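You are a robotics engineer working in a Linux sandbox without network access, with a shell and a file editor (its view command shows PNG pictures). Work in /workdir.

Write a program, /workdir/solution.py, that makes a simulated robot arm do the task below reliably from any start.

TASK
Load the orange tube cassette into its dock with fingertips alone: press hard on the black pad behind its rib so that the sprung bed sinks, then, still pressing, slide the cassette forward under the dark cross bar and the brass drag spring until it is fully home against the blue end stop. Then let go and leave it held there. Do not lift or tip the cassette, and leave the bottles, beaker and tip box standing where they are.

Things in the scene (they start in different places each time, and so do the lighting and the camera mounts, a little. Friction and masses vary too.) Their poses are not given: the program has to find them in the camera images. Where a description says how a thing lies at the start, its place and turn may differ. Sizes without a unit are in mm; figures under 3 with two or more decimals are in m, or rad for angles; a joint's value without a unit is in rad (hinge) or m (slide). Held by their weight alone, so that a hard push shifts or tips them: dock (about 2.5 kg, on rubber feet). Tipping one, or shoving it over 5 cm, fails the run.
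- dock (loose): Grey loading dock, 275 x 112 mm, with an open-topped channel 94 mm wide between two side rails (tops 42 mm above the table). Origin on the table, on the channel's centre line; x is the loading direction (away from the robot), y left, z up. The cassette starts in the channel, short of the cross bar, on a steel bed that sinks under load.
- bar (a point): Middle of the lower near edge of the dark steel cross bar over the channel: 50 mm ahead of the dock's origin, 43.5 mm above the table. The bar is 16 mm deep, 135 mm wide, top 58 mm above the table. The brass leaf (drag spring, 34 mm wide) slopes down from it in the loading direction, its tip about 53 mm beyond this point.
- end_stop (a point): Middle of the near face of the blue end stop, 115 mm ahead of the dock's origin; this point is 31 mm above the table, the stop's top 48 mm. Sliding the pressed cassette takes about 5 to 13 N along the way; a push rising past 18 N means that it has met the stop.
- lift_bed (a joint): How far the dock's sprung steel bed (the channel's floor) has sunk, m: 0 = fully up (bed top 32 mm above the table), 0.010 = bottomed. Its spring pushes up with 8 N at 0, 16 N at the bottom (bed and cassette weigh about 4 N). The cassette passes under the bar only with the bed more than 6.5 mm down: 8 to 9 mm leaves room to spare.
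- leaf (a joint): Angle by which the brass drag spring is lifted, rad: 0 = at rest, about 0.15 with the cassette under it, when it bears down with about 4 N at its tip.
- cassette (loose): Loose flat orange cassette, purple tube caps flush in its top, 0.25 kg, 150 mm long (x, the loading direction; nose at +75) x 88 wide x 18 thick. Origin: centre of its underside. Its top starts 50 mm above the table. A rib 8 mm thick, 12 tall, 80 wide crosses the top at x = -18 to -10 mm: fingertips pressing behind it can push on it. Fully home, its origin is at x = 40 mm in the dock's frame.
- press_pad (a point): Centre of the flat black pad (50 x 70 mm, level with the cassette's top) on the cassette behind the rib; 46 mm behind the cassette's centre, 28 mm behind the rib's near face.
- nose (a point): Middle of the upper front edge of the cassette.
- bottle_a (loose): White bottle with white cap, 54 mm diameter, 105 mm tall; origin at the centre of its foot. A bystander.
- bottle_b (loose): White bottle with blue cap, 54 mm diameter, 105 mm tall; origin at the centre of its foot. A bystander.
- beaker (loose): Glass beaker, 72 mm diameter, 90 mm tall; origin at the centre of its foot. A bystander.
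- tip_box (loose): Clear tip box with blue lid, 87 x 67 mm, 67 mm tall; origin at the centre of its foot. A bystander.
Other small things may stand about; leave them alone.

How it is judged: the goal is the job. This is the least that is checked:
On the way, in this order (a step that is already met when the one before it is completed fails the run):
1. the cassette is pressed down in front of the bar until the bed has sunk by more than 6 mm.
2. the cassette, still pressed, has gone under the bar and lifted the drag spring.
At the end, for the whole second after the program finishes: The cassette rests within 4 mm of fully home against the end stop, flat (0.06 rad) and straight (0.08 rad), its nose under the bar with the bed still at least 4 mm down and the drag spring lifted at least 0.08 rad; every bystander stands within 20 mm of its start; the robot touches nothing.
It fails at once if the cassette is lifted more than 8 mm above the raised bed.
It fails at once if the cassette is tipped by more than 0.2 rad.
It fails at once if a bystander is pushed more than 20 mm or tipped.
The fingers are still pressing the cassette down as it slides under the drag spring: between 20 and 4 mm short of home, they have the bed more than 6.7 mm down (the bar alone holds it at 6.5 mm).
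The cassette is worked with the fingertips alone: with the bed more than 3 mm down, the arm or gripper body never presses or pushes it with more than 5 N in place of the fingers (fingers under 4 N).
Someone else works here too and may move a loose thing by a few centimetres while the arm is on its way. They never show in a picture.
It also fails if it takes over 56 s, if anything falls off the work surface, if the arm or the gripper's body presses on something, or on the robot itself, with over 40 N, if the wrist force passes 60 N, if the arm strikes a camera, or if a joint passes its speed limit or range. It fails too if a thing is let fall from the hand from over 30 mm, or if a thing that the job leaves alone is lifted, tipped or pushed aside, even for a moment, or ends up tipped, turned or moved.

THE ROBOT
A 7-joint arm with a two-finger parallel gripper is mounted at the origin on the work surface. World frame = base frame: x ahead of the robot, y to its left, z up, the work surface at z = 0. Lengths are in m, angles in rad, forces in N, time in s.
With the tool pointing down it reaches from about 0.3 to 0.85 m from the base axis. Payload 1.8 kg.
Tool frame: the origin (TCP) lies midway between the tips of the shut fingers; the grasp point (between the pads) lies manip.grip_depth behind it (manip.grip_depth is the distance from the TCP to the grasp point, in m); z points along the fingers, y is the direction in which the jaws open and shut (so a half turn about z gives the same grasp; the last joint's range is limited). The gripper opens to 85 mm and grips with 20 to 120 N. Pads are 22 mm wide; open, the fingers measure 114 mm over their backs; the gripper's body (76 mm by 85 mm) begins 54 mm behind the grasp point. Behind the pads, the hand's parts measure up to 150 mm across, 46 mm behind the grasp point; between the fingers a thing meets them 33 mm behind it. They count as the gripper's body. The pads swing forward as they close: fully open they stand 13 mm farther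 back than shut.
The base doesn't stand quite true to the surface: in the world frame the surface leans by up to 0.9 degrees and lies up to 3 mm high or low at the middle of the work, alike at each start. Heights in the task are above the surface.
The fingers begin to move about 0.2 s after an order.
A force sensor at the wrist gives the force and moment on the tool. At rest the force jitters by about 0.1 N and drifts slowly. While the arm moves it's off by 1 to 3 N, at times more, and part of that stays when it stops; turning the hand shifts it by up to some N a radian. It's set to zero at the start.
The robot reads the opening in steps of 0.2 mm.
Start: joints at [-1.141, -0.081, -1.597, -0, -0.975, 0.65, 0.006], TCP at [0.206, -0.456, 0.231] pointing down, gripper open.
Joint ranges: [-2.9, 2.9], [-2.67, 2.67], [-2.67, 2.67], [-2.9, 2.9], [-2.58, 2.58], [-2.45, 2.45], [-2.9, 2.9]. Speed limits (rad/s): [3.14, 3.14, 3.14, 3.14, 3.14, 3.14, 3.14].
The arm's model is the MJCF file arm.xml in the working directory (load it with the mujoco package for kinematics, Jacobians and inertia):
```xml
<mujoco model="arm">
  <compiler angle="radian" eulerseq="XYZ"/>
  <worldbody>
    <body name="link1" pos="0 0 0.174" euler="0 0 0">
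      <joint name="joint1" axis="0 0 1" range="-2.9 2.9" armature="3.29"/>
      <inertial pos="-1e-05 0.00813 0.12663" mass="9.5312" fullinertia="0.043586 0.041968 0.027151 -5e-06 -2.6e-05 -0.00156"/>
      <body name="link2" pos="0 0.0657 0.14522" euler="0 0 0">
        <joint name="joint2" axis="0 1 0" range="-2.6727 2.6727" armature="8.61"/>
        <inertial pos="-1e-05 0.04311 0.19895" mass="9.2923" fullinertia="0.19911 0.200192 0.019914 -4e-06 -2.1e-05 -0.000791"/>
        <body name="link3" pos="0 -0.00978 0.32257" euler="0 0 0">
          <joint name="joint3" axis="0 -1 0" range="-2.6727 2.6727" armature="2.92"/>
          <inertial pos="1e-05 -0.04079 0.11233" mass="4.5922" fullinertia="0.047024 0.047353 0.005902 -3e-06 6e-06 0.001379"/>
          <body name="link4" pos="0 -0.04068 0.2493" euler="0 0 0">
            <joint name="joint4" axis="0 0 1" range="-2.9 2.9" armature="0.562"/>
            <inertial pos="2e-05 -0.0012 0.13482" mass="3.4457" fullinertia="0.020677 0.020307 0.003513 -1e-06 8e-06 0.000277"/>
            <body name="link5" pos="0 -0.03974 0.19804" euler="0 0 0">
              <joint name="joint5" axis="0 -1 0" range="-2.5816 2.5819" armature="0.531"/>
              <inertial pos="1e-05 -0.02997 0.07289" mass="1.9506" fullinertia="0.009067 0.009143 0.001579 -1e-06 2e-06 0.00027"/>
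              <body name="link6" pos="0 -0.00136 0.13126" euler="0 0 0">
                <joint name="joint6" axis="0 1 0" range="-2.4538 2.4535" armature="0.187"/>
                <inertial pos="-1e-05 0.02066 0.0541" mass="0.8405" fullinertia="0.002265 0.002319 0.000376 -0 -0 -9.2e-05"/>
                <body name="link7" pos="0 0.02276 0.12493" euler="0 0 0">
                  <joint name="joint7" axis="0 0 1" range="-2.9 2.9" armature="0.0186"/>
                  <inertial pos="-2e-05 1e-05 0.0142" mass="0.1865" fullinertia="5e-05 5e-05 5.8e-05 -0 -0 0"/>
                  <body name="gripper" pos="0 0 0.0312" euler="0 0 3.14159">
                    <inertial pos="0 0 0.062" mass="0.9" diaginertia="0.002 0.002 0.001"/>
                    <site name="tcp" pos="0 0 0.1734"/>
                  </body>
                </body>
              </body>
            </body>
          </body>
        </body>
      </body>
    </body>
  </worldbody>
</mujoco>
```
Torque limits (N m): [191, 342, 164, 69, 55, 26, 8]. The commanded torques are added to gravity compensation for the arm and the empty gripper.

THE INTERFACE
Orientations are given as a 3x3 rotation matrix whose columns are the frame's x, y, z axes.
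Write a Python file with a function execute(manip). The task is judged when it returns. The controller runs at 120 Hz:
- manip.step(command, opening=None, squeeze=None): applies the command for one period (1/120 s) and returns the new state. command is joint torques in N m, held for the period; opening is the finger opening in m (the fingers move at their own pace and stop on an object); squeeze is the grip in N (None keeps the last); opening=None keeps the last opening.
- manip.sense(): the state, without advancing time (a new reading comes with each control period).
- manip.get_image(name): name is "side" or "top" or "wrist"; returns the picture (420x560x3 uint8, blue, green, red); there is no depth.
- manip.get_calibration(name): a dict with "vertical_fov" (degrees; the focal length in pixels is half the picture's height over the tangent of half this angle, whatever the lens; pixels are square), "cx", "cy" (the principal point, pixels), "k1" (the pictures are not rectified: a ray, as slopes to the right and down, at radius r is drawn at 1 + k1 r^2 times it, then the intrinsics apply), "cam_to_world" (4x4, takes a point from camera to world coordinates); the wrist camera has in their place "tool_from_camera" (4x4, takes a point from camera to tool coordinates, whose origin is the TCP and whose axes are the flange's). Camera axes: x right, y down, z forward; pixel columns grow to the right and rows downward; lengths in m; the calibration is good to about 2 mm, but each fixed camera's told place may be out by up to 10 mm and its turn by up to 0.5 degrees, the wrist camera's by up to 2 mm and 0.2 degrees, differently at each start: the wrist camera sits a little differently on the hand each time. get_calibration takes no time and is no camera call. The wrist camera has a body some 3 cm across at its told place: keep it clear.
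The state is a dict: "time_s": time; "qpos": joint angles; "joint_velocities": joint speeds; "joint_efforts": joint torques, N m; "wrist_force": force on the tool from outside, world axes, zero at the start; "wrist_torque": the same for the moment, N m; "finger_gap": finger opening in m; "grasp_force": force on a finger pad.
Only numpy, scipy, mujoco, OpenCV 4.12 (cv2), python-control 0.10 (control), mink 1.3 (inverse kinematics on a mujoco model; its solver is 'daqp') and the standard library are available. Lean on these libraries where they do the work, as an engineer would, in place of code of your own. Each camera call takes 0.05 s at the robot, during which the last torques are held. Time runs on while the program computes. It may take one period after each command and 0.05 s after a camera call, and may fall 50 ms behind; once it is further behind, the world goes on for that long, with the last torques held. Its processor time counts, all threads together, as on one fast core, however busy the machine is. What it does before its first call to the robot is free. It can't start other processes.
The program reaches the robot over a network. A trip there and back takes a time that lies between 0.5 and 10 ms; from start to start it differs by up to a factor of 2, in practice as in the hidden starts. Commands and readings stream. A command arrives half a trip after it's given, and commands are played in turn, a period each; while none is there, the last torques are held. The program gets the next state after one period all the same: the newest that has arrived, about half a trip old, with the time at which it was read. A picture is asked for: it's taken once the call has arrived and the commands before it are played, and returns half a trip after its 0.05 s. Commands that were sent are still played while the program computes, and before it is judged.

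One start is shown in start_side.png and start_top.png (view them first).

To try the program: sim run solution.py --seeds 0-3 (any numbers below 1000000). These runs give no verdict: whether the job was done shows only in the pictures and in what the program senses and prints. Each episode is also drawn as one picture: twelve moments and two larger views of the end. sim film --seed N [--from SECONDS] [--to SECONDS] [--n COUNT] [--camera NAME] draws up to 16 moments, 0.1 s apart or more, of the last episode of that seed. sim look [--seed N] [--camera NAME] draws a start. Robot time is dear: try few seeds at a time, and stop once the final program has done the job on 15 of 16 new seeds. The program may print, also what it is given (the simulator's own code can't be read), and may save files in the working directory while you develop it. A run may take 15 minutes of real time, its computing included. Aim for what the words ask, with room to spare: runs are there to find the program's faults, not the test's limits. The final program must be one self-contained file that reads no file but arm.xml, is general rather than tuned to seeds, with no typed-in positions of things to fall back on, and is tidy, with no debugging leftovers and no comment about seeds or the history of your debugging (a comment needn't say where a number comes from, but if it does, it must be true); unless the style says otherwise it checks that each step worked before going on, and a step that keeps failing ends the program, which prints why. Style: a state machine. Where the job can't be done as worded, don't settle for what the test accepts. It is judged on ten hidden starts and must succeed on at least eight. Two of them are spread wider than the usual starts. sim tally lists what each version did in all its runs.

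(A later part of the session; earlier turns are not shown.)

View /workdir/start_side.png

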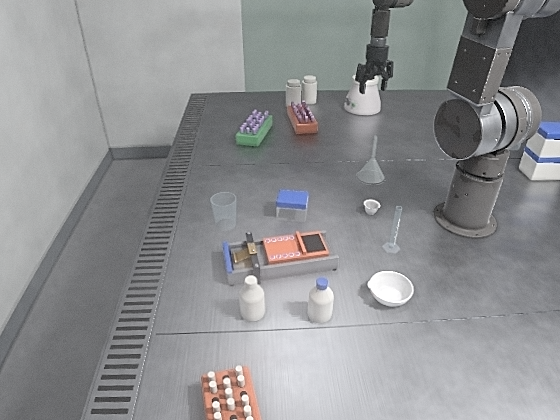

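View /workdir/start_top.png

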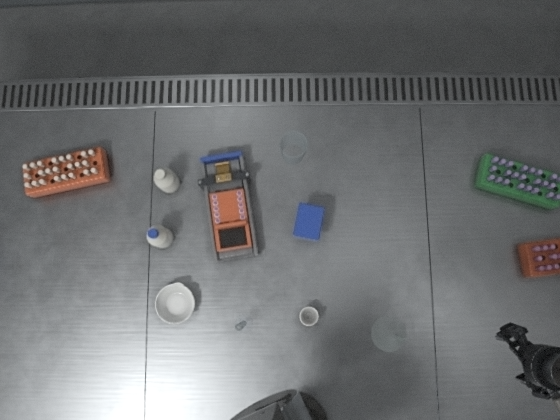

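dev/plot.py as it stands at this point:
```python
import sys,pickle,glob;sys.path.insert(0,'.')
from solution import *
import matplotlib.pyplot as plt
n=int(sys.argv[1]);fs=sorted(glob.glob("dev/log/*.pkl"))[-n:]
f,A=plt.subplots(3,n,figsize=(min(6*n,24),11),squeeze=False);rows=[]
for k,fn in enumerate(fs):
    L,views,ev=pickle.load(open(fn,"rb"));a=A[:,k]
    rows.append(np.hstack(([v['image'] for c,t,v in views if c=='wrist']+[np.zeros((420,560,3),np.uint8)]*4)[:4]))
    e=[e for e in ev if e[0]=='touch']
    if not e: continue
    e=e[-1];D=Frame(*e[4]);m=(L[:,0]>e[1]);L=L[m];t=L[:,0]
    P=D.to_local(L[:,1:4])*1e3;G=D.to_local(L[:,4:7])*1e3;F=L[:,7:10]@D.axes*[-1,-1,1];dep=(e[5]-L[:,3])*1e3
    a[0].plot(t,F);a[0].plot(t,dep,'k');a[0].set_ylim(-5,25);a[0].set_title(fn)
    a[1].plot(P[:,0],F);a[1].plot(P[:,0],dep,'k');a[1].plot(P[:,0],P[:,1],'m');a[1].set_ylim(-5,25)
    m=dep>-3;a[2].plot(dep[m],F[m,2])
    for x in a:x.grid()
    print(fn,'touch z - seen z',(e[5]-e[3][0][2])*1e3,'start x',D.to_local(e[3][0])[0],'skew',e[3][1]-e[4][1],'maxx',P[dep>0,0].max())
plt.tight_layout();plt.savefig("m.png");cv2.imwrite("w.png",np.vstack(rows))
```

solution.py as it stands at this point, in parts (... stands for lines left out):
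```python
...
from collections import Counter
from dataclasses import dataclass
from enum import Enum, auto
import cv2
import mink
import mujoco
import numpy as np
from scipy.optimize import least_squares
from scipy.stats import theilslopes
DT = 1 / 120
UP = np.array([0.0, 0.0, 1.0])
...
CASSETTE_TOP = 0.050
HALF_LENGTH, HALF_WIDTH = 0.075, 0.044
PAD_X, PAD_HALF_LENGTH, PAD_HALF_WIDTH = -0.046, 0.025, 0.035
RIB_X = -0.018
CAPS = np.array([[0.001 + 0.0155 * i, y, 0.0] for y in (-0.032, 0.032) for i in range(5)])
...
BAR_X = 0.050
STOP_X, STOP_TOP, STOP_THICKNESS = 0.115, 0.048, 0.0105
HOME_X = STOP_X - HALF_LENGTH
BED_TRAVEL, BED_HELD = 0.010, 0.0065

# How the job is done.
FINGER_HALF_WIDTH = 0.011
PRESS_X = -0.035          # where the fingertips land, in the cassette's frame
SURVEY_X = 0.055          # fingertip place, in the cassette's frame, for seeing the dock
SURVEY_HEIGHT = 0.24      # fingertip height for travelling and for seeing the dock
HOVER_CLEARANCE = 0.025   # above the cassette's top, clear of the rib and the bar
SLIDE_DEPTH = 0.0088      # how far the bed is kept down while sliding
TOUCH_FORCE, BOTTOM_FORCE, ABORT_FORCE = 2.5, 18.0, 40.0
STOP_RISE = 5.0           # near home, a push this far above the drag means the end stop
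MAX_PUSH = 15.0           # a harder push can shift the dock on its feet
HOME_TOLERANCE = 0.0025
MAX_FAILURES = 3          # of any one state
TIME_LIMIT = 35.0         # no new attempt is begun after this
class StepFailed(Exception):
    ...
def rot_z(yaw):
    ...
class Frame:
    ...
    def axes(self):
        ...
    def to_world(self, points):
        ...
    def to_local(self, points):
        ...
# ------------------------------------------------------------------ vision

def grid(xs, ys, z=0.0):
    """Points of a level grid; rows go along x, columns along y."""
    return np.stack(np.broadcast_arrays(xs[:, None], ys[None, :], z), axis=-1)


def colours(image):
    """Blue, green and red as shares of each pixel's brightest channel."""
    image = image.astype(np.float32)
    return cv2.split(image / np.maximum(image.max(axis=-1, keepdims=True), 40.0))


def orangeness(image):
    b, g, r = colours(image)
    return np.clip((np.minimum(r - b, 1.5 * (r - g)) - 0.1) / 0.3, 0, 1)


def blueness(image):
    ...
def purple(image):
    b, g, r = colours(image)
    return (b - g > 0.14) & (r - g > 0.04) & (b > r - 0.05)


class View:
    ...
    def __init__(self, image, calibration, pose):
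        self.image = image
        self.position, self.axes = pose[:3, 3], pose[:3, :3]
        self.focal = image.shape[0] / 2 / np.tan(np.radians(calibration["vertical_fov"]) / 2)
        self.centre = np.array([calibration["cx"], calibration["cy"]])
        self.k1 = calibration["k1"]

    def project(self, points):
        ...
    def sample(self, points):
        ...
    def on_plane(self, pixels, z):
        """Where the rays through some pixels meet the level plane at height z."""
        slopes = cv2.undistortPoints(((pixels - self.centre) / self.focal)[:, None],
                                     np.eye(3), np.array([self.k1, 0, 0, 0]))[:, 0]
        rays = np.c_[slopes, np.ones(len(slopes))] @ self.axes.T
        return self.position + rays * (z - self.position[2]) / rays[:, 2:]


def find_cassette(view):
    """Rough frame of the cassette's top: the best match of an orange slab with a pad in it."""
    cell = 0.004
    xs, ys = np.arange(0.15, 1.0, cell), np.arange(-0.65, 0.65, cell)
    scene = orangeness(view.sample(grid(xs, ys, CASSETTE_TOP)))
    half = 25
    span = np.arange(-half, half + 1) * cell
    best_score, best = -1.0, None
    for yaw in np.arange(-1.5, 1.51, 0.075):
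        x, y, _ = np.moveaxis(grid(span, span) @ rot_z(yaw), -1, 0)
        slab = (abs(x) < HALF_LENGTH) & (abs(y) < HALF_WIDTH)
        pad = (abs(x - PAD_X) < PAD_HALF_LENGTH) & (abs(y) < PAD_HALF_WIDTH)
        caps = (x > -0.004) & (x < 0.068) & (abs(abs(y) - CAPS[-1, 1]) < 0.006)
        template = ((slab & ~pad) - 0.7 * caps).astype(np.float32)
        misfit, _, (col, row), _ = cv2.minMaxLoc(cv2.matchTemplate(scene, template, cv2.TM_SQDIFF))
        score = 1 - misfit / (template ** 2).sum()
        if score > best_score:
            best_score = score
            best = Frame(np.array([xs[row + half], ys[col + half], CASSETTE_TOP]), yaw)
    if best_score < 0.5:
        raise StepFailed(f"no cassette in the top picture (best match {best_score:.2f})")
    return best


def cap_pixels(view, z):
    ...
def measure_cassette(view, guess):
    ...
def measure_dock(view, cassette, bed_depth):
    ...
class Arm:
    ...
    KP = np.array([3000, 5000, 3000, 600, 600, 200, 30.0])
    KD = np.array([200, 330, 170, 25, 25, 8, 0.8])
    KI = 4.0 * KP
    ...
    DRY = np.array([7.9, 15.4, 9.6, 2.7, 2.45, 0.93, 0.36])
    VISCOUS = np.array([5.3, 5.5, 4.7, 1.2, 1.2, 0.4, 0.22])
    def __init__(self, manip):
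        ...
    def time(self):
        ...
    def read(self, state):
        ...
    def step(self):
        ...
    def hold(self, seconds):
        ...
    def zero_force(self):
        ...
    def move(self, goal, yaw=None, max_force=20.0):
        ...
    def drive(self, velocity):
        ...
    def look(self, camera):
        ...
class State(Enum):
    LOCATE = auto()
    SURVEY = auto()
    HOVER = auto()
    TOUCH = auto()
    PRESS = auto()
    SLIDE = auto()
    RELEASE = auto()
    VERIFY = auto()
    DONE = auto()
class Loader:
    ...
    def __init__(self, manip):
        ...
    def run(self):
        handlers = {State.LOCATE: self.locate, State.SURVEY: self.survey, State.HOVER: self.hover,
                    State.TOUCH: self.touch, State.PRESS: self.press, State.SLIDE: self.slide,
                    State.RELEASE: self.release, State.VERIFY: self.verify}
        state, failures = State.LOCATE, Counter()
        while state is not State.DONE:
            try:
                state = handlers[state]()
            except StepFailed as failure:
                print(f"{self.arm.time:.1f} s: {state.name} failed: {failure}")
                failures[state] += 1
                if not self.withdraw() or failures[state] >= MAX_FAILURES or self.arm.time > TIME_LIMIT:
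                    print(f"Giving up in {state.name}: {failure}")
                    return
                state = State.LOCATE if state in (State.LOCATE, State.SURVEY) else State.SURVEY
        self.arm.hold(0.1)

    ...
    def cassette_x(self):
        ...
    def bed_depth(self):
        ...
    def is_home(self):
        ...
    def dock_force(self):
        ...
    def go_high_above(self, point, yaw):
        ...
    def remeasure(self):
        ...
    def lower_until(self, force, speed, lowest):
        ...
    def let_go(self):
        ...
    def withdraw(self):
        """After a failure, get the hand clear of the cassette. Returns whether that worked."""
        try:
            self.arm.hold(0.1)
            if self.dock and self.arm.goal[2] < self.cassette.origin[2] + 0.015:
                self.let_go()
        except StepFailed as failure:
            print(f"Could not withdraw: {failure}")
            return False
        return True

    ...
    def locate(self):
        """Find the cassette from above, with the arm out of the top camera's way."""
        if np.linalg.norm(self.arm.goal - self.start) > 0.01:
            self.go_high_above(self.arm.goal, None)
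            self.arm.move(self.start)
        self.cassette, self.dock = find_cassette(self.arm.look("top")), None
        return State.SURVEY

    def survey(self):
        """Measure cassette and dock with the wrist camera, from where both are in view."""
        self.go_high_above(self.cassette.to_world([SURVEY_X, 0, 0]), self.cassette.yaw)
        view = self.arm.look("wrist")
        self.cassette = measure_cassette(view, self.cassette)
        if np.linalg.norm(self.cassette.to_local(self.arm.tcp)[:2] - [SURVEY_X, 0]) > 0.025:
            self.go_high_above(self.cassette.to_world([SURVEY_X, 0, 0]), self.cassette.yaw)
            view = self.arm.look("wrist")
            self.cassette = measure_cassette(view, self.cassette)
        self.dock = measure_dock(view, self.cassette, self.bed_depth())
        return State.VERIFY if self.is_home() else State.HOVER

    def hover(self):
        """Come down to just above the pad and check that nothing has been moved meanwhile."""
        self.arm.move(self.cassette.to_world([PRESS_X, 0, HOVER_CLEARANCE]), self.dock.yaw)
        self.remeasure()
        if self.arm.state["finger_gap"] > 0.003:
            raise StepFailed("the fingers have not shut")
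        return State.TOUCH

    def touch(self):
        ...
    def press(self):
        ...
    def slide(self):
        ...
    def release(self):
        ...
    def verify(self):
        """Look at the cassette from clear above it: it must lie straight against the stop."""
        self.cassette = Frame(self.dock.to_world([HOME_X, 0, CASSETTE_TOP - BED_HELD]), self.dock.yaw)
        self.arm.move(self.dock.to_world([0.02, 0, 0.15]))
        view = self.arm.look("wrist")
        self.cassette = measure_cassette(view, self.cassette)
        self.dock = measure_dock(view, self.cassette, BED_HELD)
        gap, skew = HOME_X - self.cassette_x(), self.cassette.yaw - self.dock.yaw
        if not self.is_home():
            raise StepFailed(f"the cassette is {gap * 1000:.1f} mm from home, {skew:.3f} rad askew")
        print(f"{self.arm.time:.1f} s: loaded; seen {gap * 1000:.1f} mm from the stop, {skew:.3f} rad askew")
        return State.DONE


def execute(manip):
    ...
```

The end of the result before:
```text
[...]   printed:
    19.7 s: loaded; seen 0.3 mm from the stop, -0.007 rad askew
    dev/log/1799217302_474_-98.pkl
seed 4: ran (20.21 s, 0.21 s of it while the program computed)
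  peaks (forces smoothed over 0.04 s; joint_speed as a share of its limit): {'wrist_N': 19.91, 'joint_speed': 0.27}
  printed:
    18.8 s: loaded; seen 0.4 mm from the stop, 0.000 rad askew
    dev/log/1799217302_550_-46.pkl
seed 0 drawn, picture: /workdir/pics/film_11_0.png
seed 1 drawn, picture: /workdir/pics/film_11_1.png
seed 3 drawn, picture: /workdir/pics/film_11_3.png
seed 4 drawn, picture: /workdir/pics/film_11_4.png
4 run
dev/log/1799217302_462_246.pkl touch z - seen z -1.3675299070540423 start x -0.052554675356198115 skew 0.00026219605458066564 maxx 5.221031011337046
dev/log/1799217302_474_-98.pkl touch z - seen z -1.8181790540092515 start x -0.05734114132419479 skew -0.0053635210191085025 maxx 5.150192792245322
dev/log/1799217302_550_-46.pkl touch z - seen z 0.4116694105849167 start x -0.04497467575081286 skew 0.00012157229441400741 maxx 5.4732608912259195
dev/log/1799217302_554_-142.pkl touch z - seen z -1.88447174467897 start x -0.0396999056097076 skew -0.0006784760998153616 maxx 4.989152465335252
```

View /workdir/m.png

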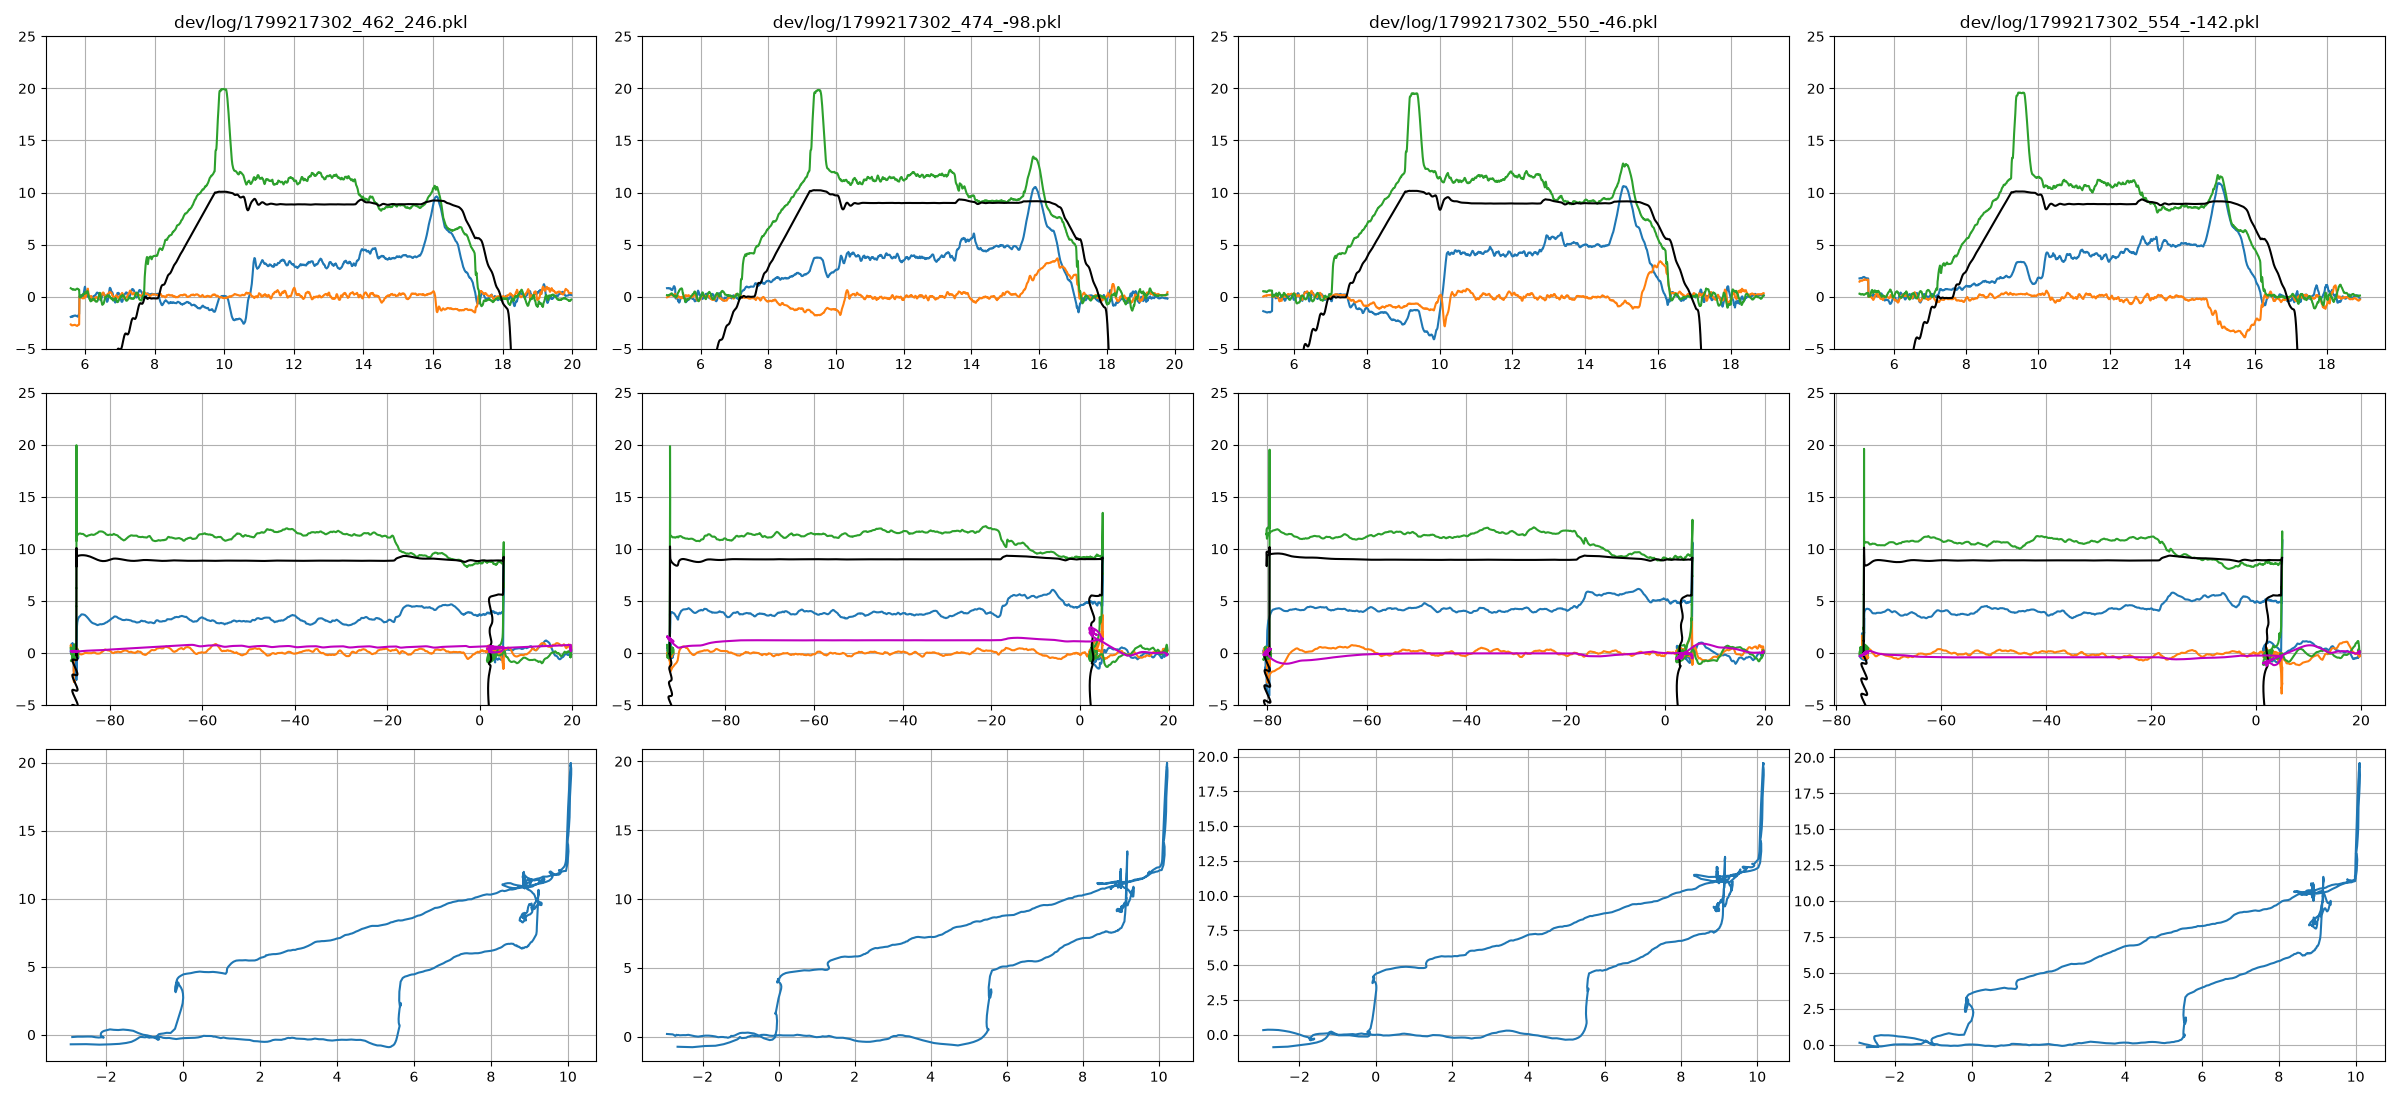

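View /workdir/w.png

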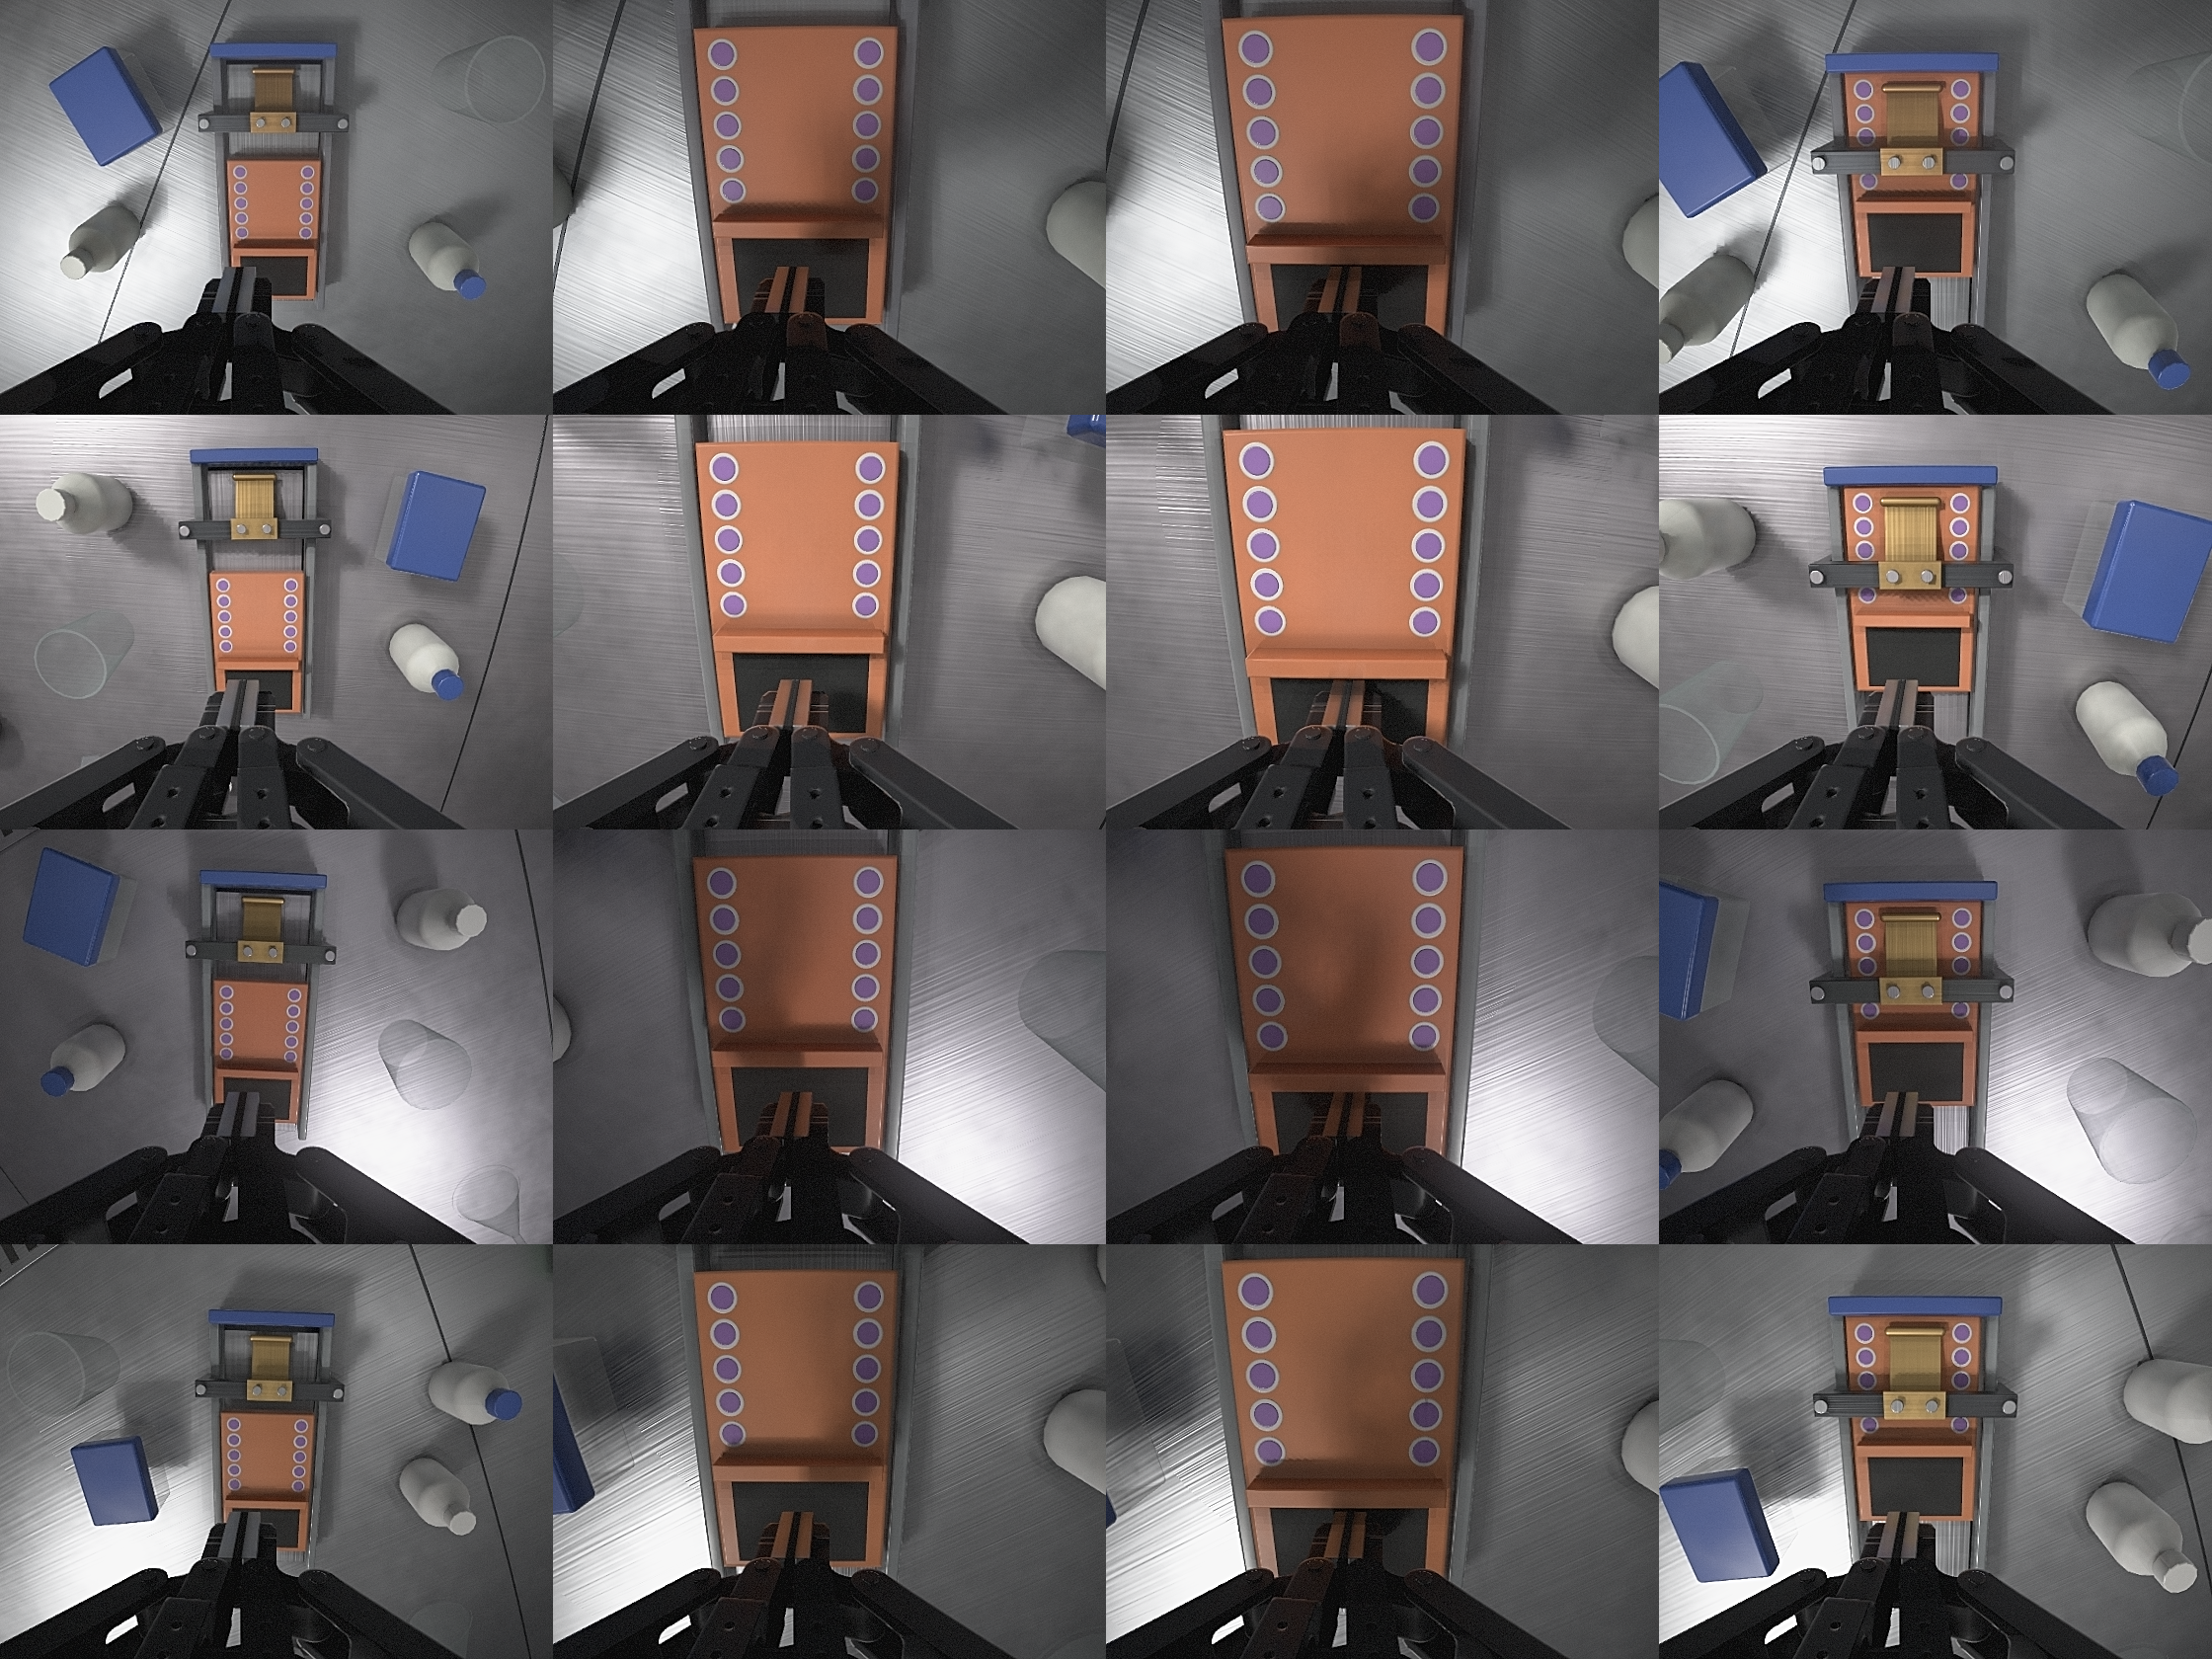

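```bash
cd /workdir; python - <<'E'
s=open('solution.py').read()
def rep(a,b):
    global s
    assert s.count(a)==1,a
    s=s.replace(a,b)
rep("SLIDE_DEPTH = 0.0088","SLIDE_DEPTH = 0.0083")
rep("SURVEY_X = 0.055          # fingertip place, in the cassette's frame, for seeing the dock\n",
"SURVEY_X = 0.02           # fingertip place, in the dock's frame, for seeing caps and stop\nSURVEY_LEAD = 0.07        # the same in the cassette's frame, until the dock has been seen\n")
a=s.index("    def survey");b=s.index("    def hover")
s=s[:a]+'''    def survey(self):
        """Measure cassette and dock with the wrist camera, from where both are in view."""
        lead = SURVEY_X - self.cassette_x() if self.dock else SURVEY_LEAD
        bed_depth = self.bed_depth()
        for _ in range(2):
            # Should the caps not be found, the cassette counts as lost.
            guess, self.cassette = self.cassette, None
            self.go_high_above(guess.to_world([lead, 0, 0]), guess.yaw)
            view = self.arm.look("wrist")
            self.cassette = measure_cassette(view, guess)
            if np.linalg.norm((self.cassette.origin - guess.origin)[:2]) < 0.02:
                break
        self.dock = measure_dock(view, self.cassette, bed_depth)
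        return State.VERIFY if self.is_home() else State.HOVER

'''+s[b:]
rep("state = State.LOCATE if state in (State.LOCATE, State.SURVEY) else State.SURVEY","state = State.SURVEY if self.cassette else State.LOCATE")
rep("if self.dock and self.arm.goal[2] <","if self.cassette and self.dock and self.arm.goal[2] <")
rep("self.dock.to_world([0.02, 0, 0.15])","self.dock.to_world([SURVEY_X, 0, VERIFY_HEIGHT])")
rep("HOVER_CLEARANCE = 0.025 ","VERIFY_HEIGHT = 0.15\nHOVER_CLEARANCE = 0.025 ")
open('solution.py','w').write(s)
E
cat > dev/stress.py <<'E'
import sys,pickle,glob;sys.path.insert(0,'.')
import solution
from solution import *
src=open('solution.py').read().replace("    if best_score < 0.5:","    global SC;SC=best_score\n    if best_score < 0.5:");ns={'__name__':'solution'};exec(src,ns)
rng=np.random.default_rng(0)
def pert(im,g,tint,wash):
    x=im*g*np.array(tint);x=x*(1-wash)+255*wash+rng.normal(0,2,im.shape);return np.clip(x,0,255).astype(np.uint8)
P=[(1,(1,1,1),0),(.5,(1,1,1),0),(1.6,(1,1,1),0),(1,(1.08,1,.92),0),(1,(.92,1,1.08),0),(1,(1,1.07,1),0),(1,(1,.93,1),0),(1,(1,1,1),.15)]
for fn in sorted(glob.glob("dev/log/*.pkl"))[-int(sys.argv[1]):]:
    L,views,ev=pickle.load(open(fn,"rb"));C=Frame(*ev[1][3]);D=Frame(*ev[1][4]);E=Frame(*ev[-1][3]);print(fn)
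    for p in P:
        o=[]
        for i,(c,t,d) in enumerate(views):
            v=View.__new__(View);v.__dict__=dict(d);v.image=pert(v.image,*p)
            try:
                if c=='top': f=ns['find_cassette'](v);o.append(f"top {ns['SC']:.2f} {np.linalg.norm(f.origin-C.origin)*1e3:.0f}")
                else:
                    last=i==len(views)-1;ref=E if last else C
                    g=Frame(ref.origin+[*rng.uniform(-.03,.03,2),0],ref.yaw+rng.uniform(-.3,.3))
                    f=measure_cassette(v,g);r=f"n{len(cap_pixels(v,g.origin[2]))} {np.linalg.norm(f.origin-ref.origin)*1e3:.1f}"
                    if i==1 or last:k=measure_dock(v,f,.0065*last);r+=f" d{D.to_local(k.origin)[0]*1e3:.1f},{k.yaw-D.yaw:.3f}"
                    o.append(r)
            except Exception as e:o.append("FAIL "+str(e)[:45])
        print('  ',p,' | '.join(o))
E
python dev/stress.py 4
```

```text
dev/log/1799217302_462_246.pkl
   (1, (1, 1, 1), 0) top 0.65 13 | n10 0.2 d-0.0,0.003 | n10 0.4 | n10 0.4 | n8 0.2 d-0.3,0.003
   (0.5, (1, 1, 1), 0) top 0.68 13 | n10 0.4 d-0.1,0.008 | n10 0.4 | n10 0.4 | n8 0.1 d-0.3,0.007
   (1.6, (1, 1, 1), 0) FAIL no cassette in the top picture (best match 0. | n10 0.2 d-0.1,-0.000 | n10 0.4 | n10 0.4 | n8 0.1 d-0.4,0.006
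   (1, (1.08, 1, 0.92), 0) top 0.71 13 | n10 0.1 d0.7,0.004 | n10 0.3 | n10 0.4 | n8 0.6 d0.2,0.009
   (1, (0.92, 1, 1.08), 0) FAIL no cassette in the top picture (best match 0. | FAIL only 0 tube caps in the wrist picture | FAIL only 0 tube caps in the wrist picture | FAIL only 1 tube caps in the wrist picture | FAIL only 2 tube caps in the wrist picture
   (1, (1, 1.07, 1), 0) top 0.73 13 | n10 0.3 d-0.7,0.006 | n10 0.4 | n10 0.4 | n8 0.0 d-0.9,0.006
   (1, (1, 0.93, 1), 0) top 0.62 15 | n10 0.1 d0.6,0.001 | n10 0.4 | n10 0.4 | n8 0.2 d-0.1,0.002
   (1, (1, 1, 1), 0.15) top 0.80 15 | n10 0.6 d-1.6,0.008 | n10 0.4 | n10 0.4 | n8 0.6 d-1.5,0.003
dev/log/1799217302_474_-98.pkl
   (1, (1, 1, 1), 0) top 0.62 4 | n10 0.2 d-0.0,0.000 | n10 0.3 | n10 0.3 | n8 0.1 d0.3,0.002
   (0.5, (1, 1, 1), 0) top 0.72 4 | n10 0.1 d0.0,-0.002 | n10 0.3 | n10 0.4 | n8 0.1 d0.3,0.001
   (1.6, (1, 1, 1), 0) top 0.61 4 | n10 0.3 d-0.1,0.002 | n10 0.2 | n10 0.3 | n8 0.0 d0.2,0.008
   (1, (1.08, 1, 0.92), 0) top 0.71 4 | n10 0.1 d0.5,-0.000 | n10 0.3 | n10 0.4 | n8 0.6 d0.7,0.002
   (1, (0.92, 1, 1.08), 0) FAIL no cassette in the top picture (best match 0. | FAIL only 0 tube caps in the wrist picture | n10 0.3 | n10 0.4 | n7 0.1 d-0.2,0.007
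   (1, (1, 1.07, 1), 0) top 0.72 4 | n10 0.0 d-0.5,0.003 | n10 0.3 | n10 0.4 | n8 0.1 d-0.1,0.005
   (1, (1, 0.93, 1), 0) top 0.60 4 | n10 0.2 d0.3,-0.001 | n10 0.3 | n10 0.4 | n8 0.3 d0.6,0.002
   (1, (1, 1, 1), 0.15) top 0.81 4 | n10 0.3 d-0.8,-0.002 | n10 0.3 | n10 0.3 | n8 0.3 d-0.4,0.005
dev/log/1799217302_550_-46.pkl
   (1, (1, 1, 1), 0) top 0.64 9 | n10 0.4 d0.0,0.006 | n10 0.5 | n10 0.5 | n8 0.1 d0.0,0.005
   (0.5, (1, 1, 1), 0) top 0.69 9 | n10 0.2 d-0.2,0.003 | n10 0.4 | n10 0.6 | n8 0.1 d-0.2,0.005
   (1.6, (1, 1, 1), 0) top 0.65 9 | n10 0.0 d0.0,0.003 | n10 0.5 | n10 0.5 | n8 0.2 d-0.2,0.005
   (1, (1.08, 1, 0.92), 0) top 0.69 12 | n10 0.2 d0.6,0.006 | n10 0.6 | n10 0.6 | n8 0.8 d0.3,0.005
   (1, (0.92, 1, 1.08), 0) FAIL no cassette in the top picture (best match 0. | FAIL only 0 tube caps in the wrist picture | n10 0.5 | n9 0.6 | n6 0.6 d-0.6,-0.003
   (1, (1, 1.07, 1), 0) top 0.71 9 | n10 0.2 d-0.5,0.009 | n10 0.5 | n10 0.6 | n8 0.1 d-0.4,-0.002
   (1, (1, 0.93, 1), 0) top 0.60 9 | n10 0.3 d0.3,0.001 | n10 0.4 | n10 0.5 | n8 0.2 d0.1,0.005
   (1, (1, 1, 1), 0.15) top 0.78 9 | n10 0.2 d-2.3,-0.026 | n10 0.4 | n10 0.6 | n8 0.1 d-1.4,-0.006
dev/log/1799217302_554_-142.pkl
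   (1, (1, 1, 1), 0) top 0.58 9 | n10 0.1 d-0.0,-0.000 | n10 0.4 | n10 0.4 | n8 0.0 d-0.0,-0.004
   (0.5, (1, 1, 1), 0) top 0.71 9 | n10 0.1 d-0.2,0.001 | n10 0.4 | n10 0.4 | n8 0.0 d0.0,-0.003
   (1.6, (1, 1, 1), 0) top 0.54 9 | n10 0.1 d-0.0,0.000 | n10 0.4 | n10 0.4 | n8 0.2 d-0.0,-0.000
   (1, (1.08, 1, 0.92), 0) top 0.69 9 | n10 0.1 d0.5,-0.000 | n10 0.4 | n10 0.5 | n8 1.0 d0.3,-0.007
   (1, (0.92, 1, 1.08), 0) FAIL no cassette in the top picture (best match 0. | FAIL only 0 tube caps in the wrist picture | n10 0.4 | n10 0.5 | n8 0.2 d-0.7,-0.002
   (1, (1, 1.07, 1), 0) top 0.68 9 | n10 0.1 d-0.5,-0.000 | n10 0.4 | n10 0.5 | n8 0.2 d-0.4,-0.000
   (1, (1, 0.93, 1), 0) top 0.51 5 | n10 0.6 d0.4,-0.000 | n10 0.4 | n10 0.4 | n8 0.1 d0.2,-0.001
   (1, (1, 1, 1), 0.15) top 0.79 9 | n10 0.3 d-1.6,0.002 | n10 0.4 | n10 0.4 | n8 0.4 d-1.1,-0.004
```

```bash
cd /workdir; python - <<'E'
s=open('solution.py').read()
def rep(a,b):
    global s
    assert s.count(a)==1,a
    s=s.replace(a,b)
rep('''def colours(image):''','''def white_balanced(image):
    """Take out the light's tint; most of each picture is the grey bench."""
    pixels = image[::4, ::4].reshape(-1, 3).astype(np.float32)
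    pixels = pixels[(pixels.min(axis=1) > 25) & (pixels.max(axis=1) < 245)]
    if len(pixels) == 0:
        return image
    tint = np.median(pixels / pixels.mean(axis=1, keepdims=True), axis=0)
    return cv2.transform(image, np.diag(1 / np.clip(tint, 0.85, 1.15)))


def colours(image):''')
rep("        self.image = image\n","        self.image = white_balanced(image)\n")
rep("(np.minimum(r - b, 1.5 * (r - g)) - 0.1) / 0.3","(np.minimum(r - b, 1.5 * (r - g)) - 0.1) / 0.45")
rep("(b > r - 0.05)","(b > r - 0.08)")
rep("""        misfit, _, (col, row), _ = cv2.minMaxLoc(cv2.matchTemplate(scene, template, cv2.TM_SQDIFF))
        score = 1 - misfit / (template ** 2).sum()
""","""        _, score, _, (col, row) = cv2.minMaxLoc(cv2.matchTemplate(scene, template, cv2.TM_CCOEFF_NORMED))
""")
rep("best_score < 0.5","best_score < 0.7")
open('solution.py','w').write(s)
s=open('dev/stress.py').read().replace("< 0.5","< 0.7").replace("v.image=pert(v.image,*p)","v.image=white_balanced(pert(v.image,*p))")
s=s.replace("""*1e3:.0f}")
                else""","""*1e3:.0f} {f.yaw-C.yaw:.2f}")
                if c=='top':
                    u=v.project(C.origin).astype(int);cv2.circle(v.image,tuple(map(int,u)),45,(90,90,90),-1)
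                    try: ns['find_cassette'](v)
                    except Exception: pass
                    o.append(f"other {ns['SC']:.2f}")
                else""")
open('dev/stress.py','w').write(s)
E
python dev/stress.py 4
```

```text
dev/log/1799217302_462_246.pkl
   (1, (1, 1, 1), 0) top 0.85 692 -0.97 | other 1.00 | n10 0.3 d-0.1,0.004 | n10 0.4 | n10 0.4 | n8 0.1 d-0.4,0.003
   (0.5, (1, 1, 1), 0) top 1.00 213 -1.95 | other 0.99 | n10 0.2 d-0.2,0.007 | n10 0.4 | n10 0.4 | n8 0.2 d-0.3,0.008
   (1.6, (1, 1, 1), 0) top 1.00 275 -1.57 | other 1.00 | n10 0.2 d-0.1,-0.001 | n10 0.4 | n10 0.4 | n8 0.0 d-0.5,0.006
   (1, (1.08, 1, 0.92), 0) top 1.00 464 -1.95 | other 1.00 | n10 0.1 d-0.0,-0.001 | n10 0.4 | n10 0.4 | n8 0.1 d-0.4,0.002
   (1, (0.92, 1, 1.08), 0) top 1.00 363 -1.95 | other 1.00 | n10 0.2 d-0.1,0.003 | n10 0.4 | n10 0.4 | n8 0.2 d-0.4,0.002
   (1, (1, 1.07, 1), 0) top 1.00 173 0.38 | other 1.00 | n10 0.2 d-0.2,0.005 | n10 0.4 | n10 0.4 | n8 0.0 d-0.5,0.006
   (1, (1, 0.93, 1), 0) top 1.00 766 -1.27 | other 1.00 | n10 0.3 d-0.2,-0.001 | n10 0.4 | n10 0.4 | n8 0.1 d-0.4,0.002
   (1, (1, 1, 1), 0.15) top 0.86 15 0.00 | other 0.56 | n10 0.4 d-1.7,0.008 | n10 0.4 | n10 0.4 | n8 0.6 d-1.5,0.003
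dev/log/1799217302_474_-98.pkl
   (1, (1, 1, 1), 0) top 1.00 322 -1.58 | other 1.00 | n10 0.5 d-0.2,0.000 | n10 0.2 | n10 0.3 | n8 0.1 d0.3,0.004
   (0.5, (1, 1, 1), 0) top 0.99 406 -1.43 | other 1.00 | n10 0.4 d-0.2,-0.004 | n10 0.2 | n10 0.4 | n8 0.1 d0.2,0.004
   (1.6, (1, 1, 1), 0) top 1.00 556 -1.58 | other 1.00 | n10 0.5 d-0.3,0.001 | n10 0.2 | n10 0.3 | n8 0.1 d0.1,0.009
   (1, (1.08, 1, 0.92), 0) top 1.00 474 -1.58 | other 1.00 | n10 0.5 d-0.2,-0.001 | n10 0.3 | n10 0.4 | n8 0.0 d0.2,0.003
   (1, (0.92, 1, 1.08), 0) top 1.00 296 -1.50 | other 1.00 | n10 0.3 d-0.2,-0.001 | n10 0.3 | n10 0.3 | n8 0.1 d0.2,0.003
   (1, (1, 1.07, 1), 0) top 1.00 225 -1.43 | other 1.00 | n10 0.6 d-0.2,0.001 | n10 0.3 | n10 0.3 | n8 0.1 d0.2,0.005
   (1, (1, 0.93, 1), 0) top 1.00 202 -1.43 | other 0.55 | n10 0.4 d-0.2,0.002 | n10 0.3 | n10 0.3 | n8 0.0 d0.2,0.003
   (1, (1, 1, 1), 0.15) top 0.87 4 -0.00 | other 0.55 | n10 0.4 d-1.0,-0.001 | n10 0.3 | n10 0.4 | n8 0.3 d-0.5,0.004
dev/log/1799217302_550_-46.pkl
   (1, (1, 1, 1), 0) top 1.00 220 -1.08 | other 0.92 | n10 0.5 d-0.3,0.008 | n10 0.5 | n10 0.5 | n8 0.1 d-0.4,0.001
   (0.5, (1, 1, 1), 0) top 1.00 221 -1.08 | other 1.00 | n10 0.2 d-0.6,0.001 | n10 0.5 | n10 0.6 | n8 0.1 d-0.6,-0.000
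   (1.6, (1, 1, 1), 0) top 1.00 327 -0.93 | other 1.00 | n10 0.3 d-0.3,0.007 | n10 0.5 | n10 0.5 | n8 0.2 d-0.4,0.000
   (1, (1.08, 1, 0.92), 0) top 1.00 238 -1.08 | other 1.00 | n10 0.2 d-0.3,0.006 | n10 0.5 | n10 0.5 | n8 0.2 d-0.2,0.004
   (1, (0.92, 1, 1.08), 0) top 1.00 645 -0.93 | other 1.00 | n10 0.2 d-0.3,0.005 | n10 0.5 | n10 0.5 | n8 0.2 d-0.3,-0.001
   (1, (1, 1.07, 1), 0) top 0.82 9 0.05 | other 0.55 | n10 0.4 d-0.3,0.007 | n10 0.5 | n10 0.5 | n8 0.1 d-0.4,0.004
   (1, (1, 0.93, 1), 0) top 1.00 207 -1.08 | other 0.89 | n10 0.3 d-0.3,0.006 | n10 0.5 | n10 0.5 | n8 0.3 d-0.3,0.002
   (1, (1, 1, 1), 0.15) top 0.85 9 0.05 | other 0.55 | FAIL the tube caps seen do not fix the cassette's  | n10 0.5 | n10 0.6 | FAIL the end stop is not in view ahead of the cass
dev/log/1799217302_554_-142.pkl
   (1, (1, 1, 1), 0) top 0.99 192 1.15 | other 0.59 | n10 0.1 d0.0,0.000 | n10 0.4 | n10 0.4 | n8 0.0 d-0.1,-0.003
   (0.5, (1, 1, 1), 0) top 0.86 9 -0.05 | other 1.00 | n10 0.0 d-0.2,0.001 | n10 0.4 | n10 0.4 | n8 0.0 d0.0,-0.003
   (1.6, (1, 1, 1), 0) top 1.00 249 -1.02 | other 0.59 | n10 0.1 d-0.0,0.000 | n10 0.4 | n10 0.4 | n8 0.2 d-0.1,-0.005
   (1, (1.08, 1, 0.92), 0) top 1.00 195 -1.02 | other 1.00 | n10 0.0 d0.0,0.000 | n10 0.4 | n10 0.4 | n8 0.2 d-0.1,-0.006
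   (1, (0.92, 1, 1.08), 0) top 0.80 9 -0.05 | other 0.59 | n10 0.3 d-0.1,-0.002 | n10 0.4 | n10 0.4 | n8 0.0 d-0.1,-0.004
   (1, (1, 1.07, 1), 0) top 1.00 371 -1.02 | other 1.00 | n10 0.4 d-0.2,0.000 | n10 0.4 | n10 0.5 | n8 0.0 d-0.1,-0.000
   (1, (1, 0.93, 1), 0) top 1.00 221 -1.02 | other 1.00 | n10 0.1 d0.0,-0.001 | n10 0.4 | n10 0.4 | n8 0.1 d-0.1,-0.003
   (1, (1, 1, 1), 0.15) top 0.86 9 -0.05 | other 0.57 | n10 0.3 d-1.6,0.001 | n10 0.4 | n10 0.4 | n8 0.5 d-1.1,-0.004
```

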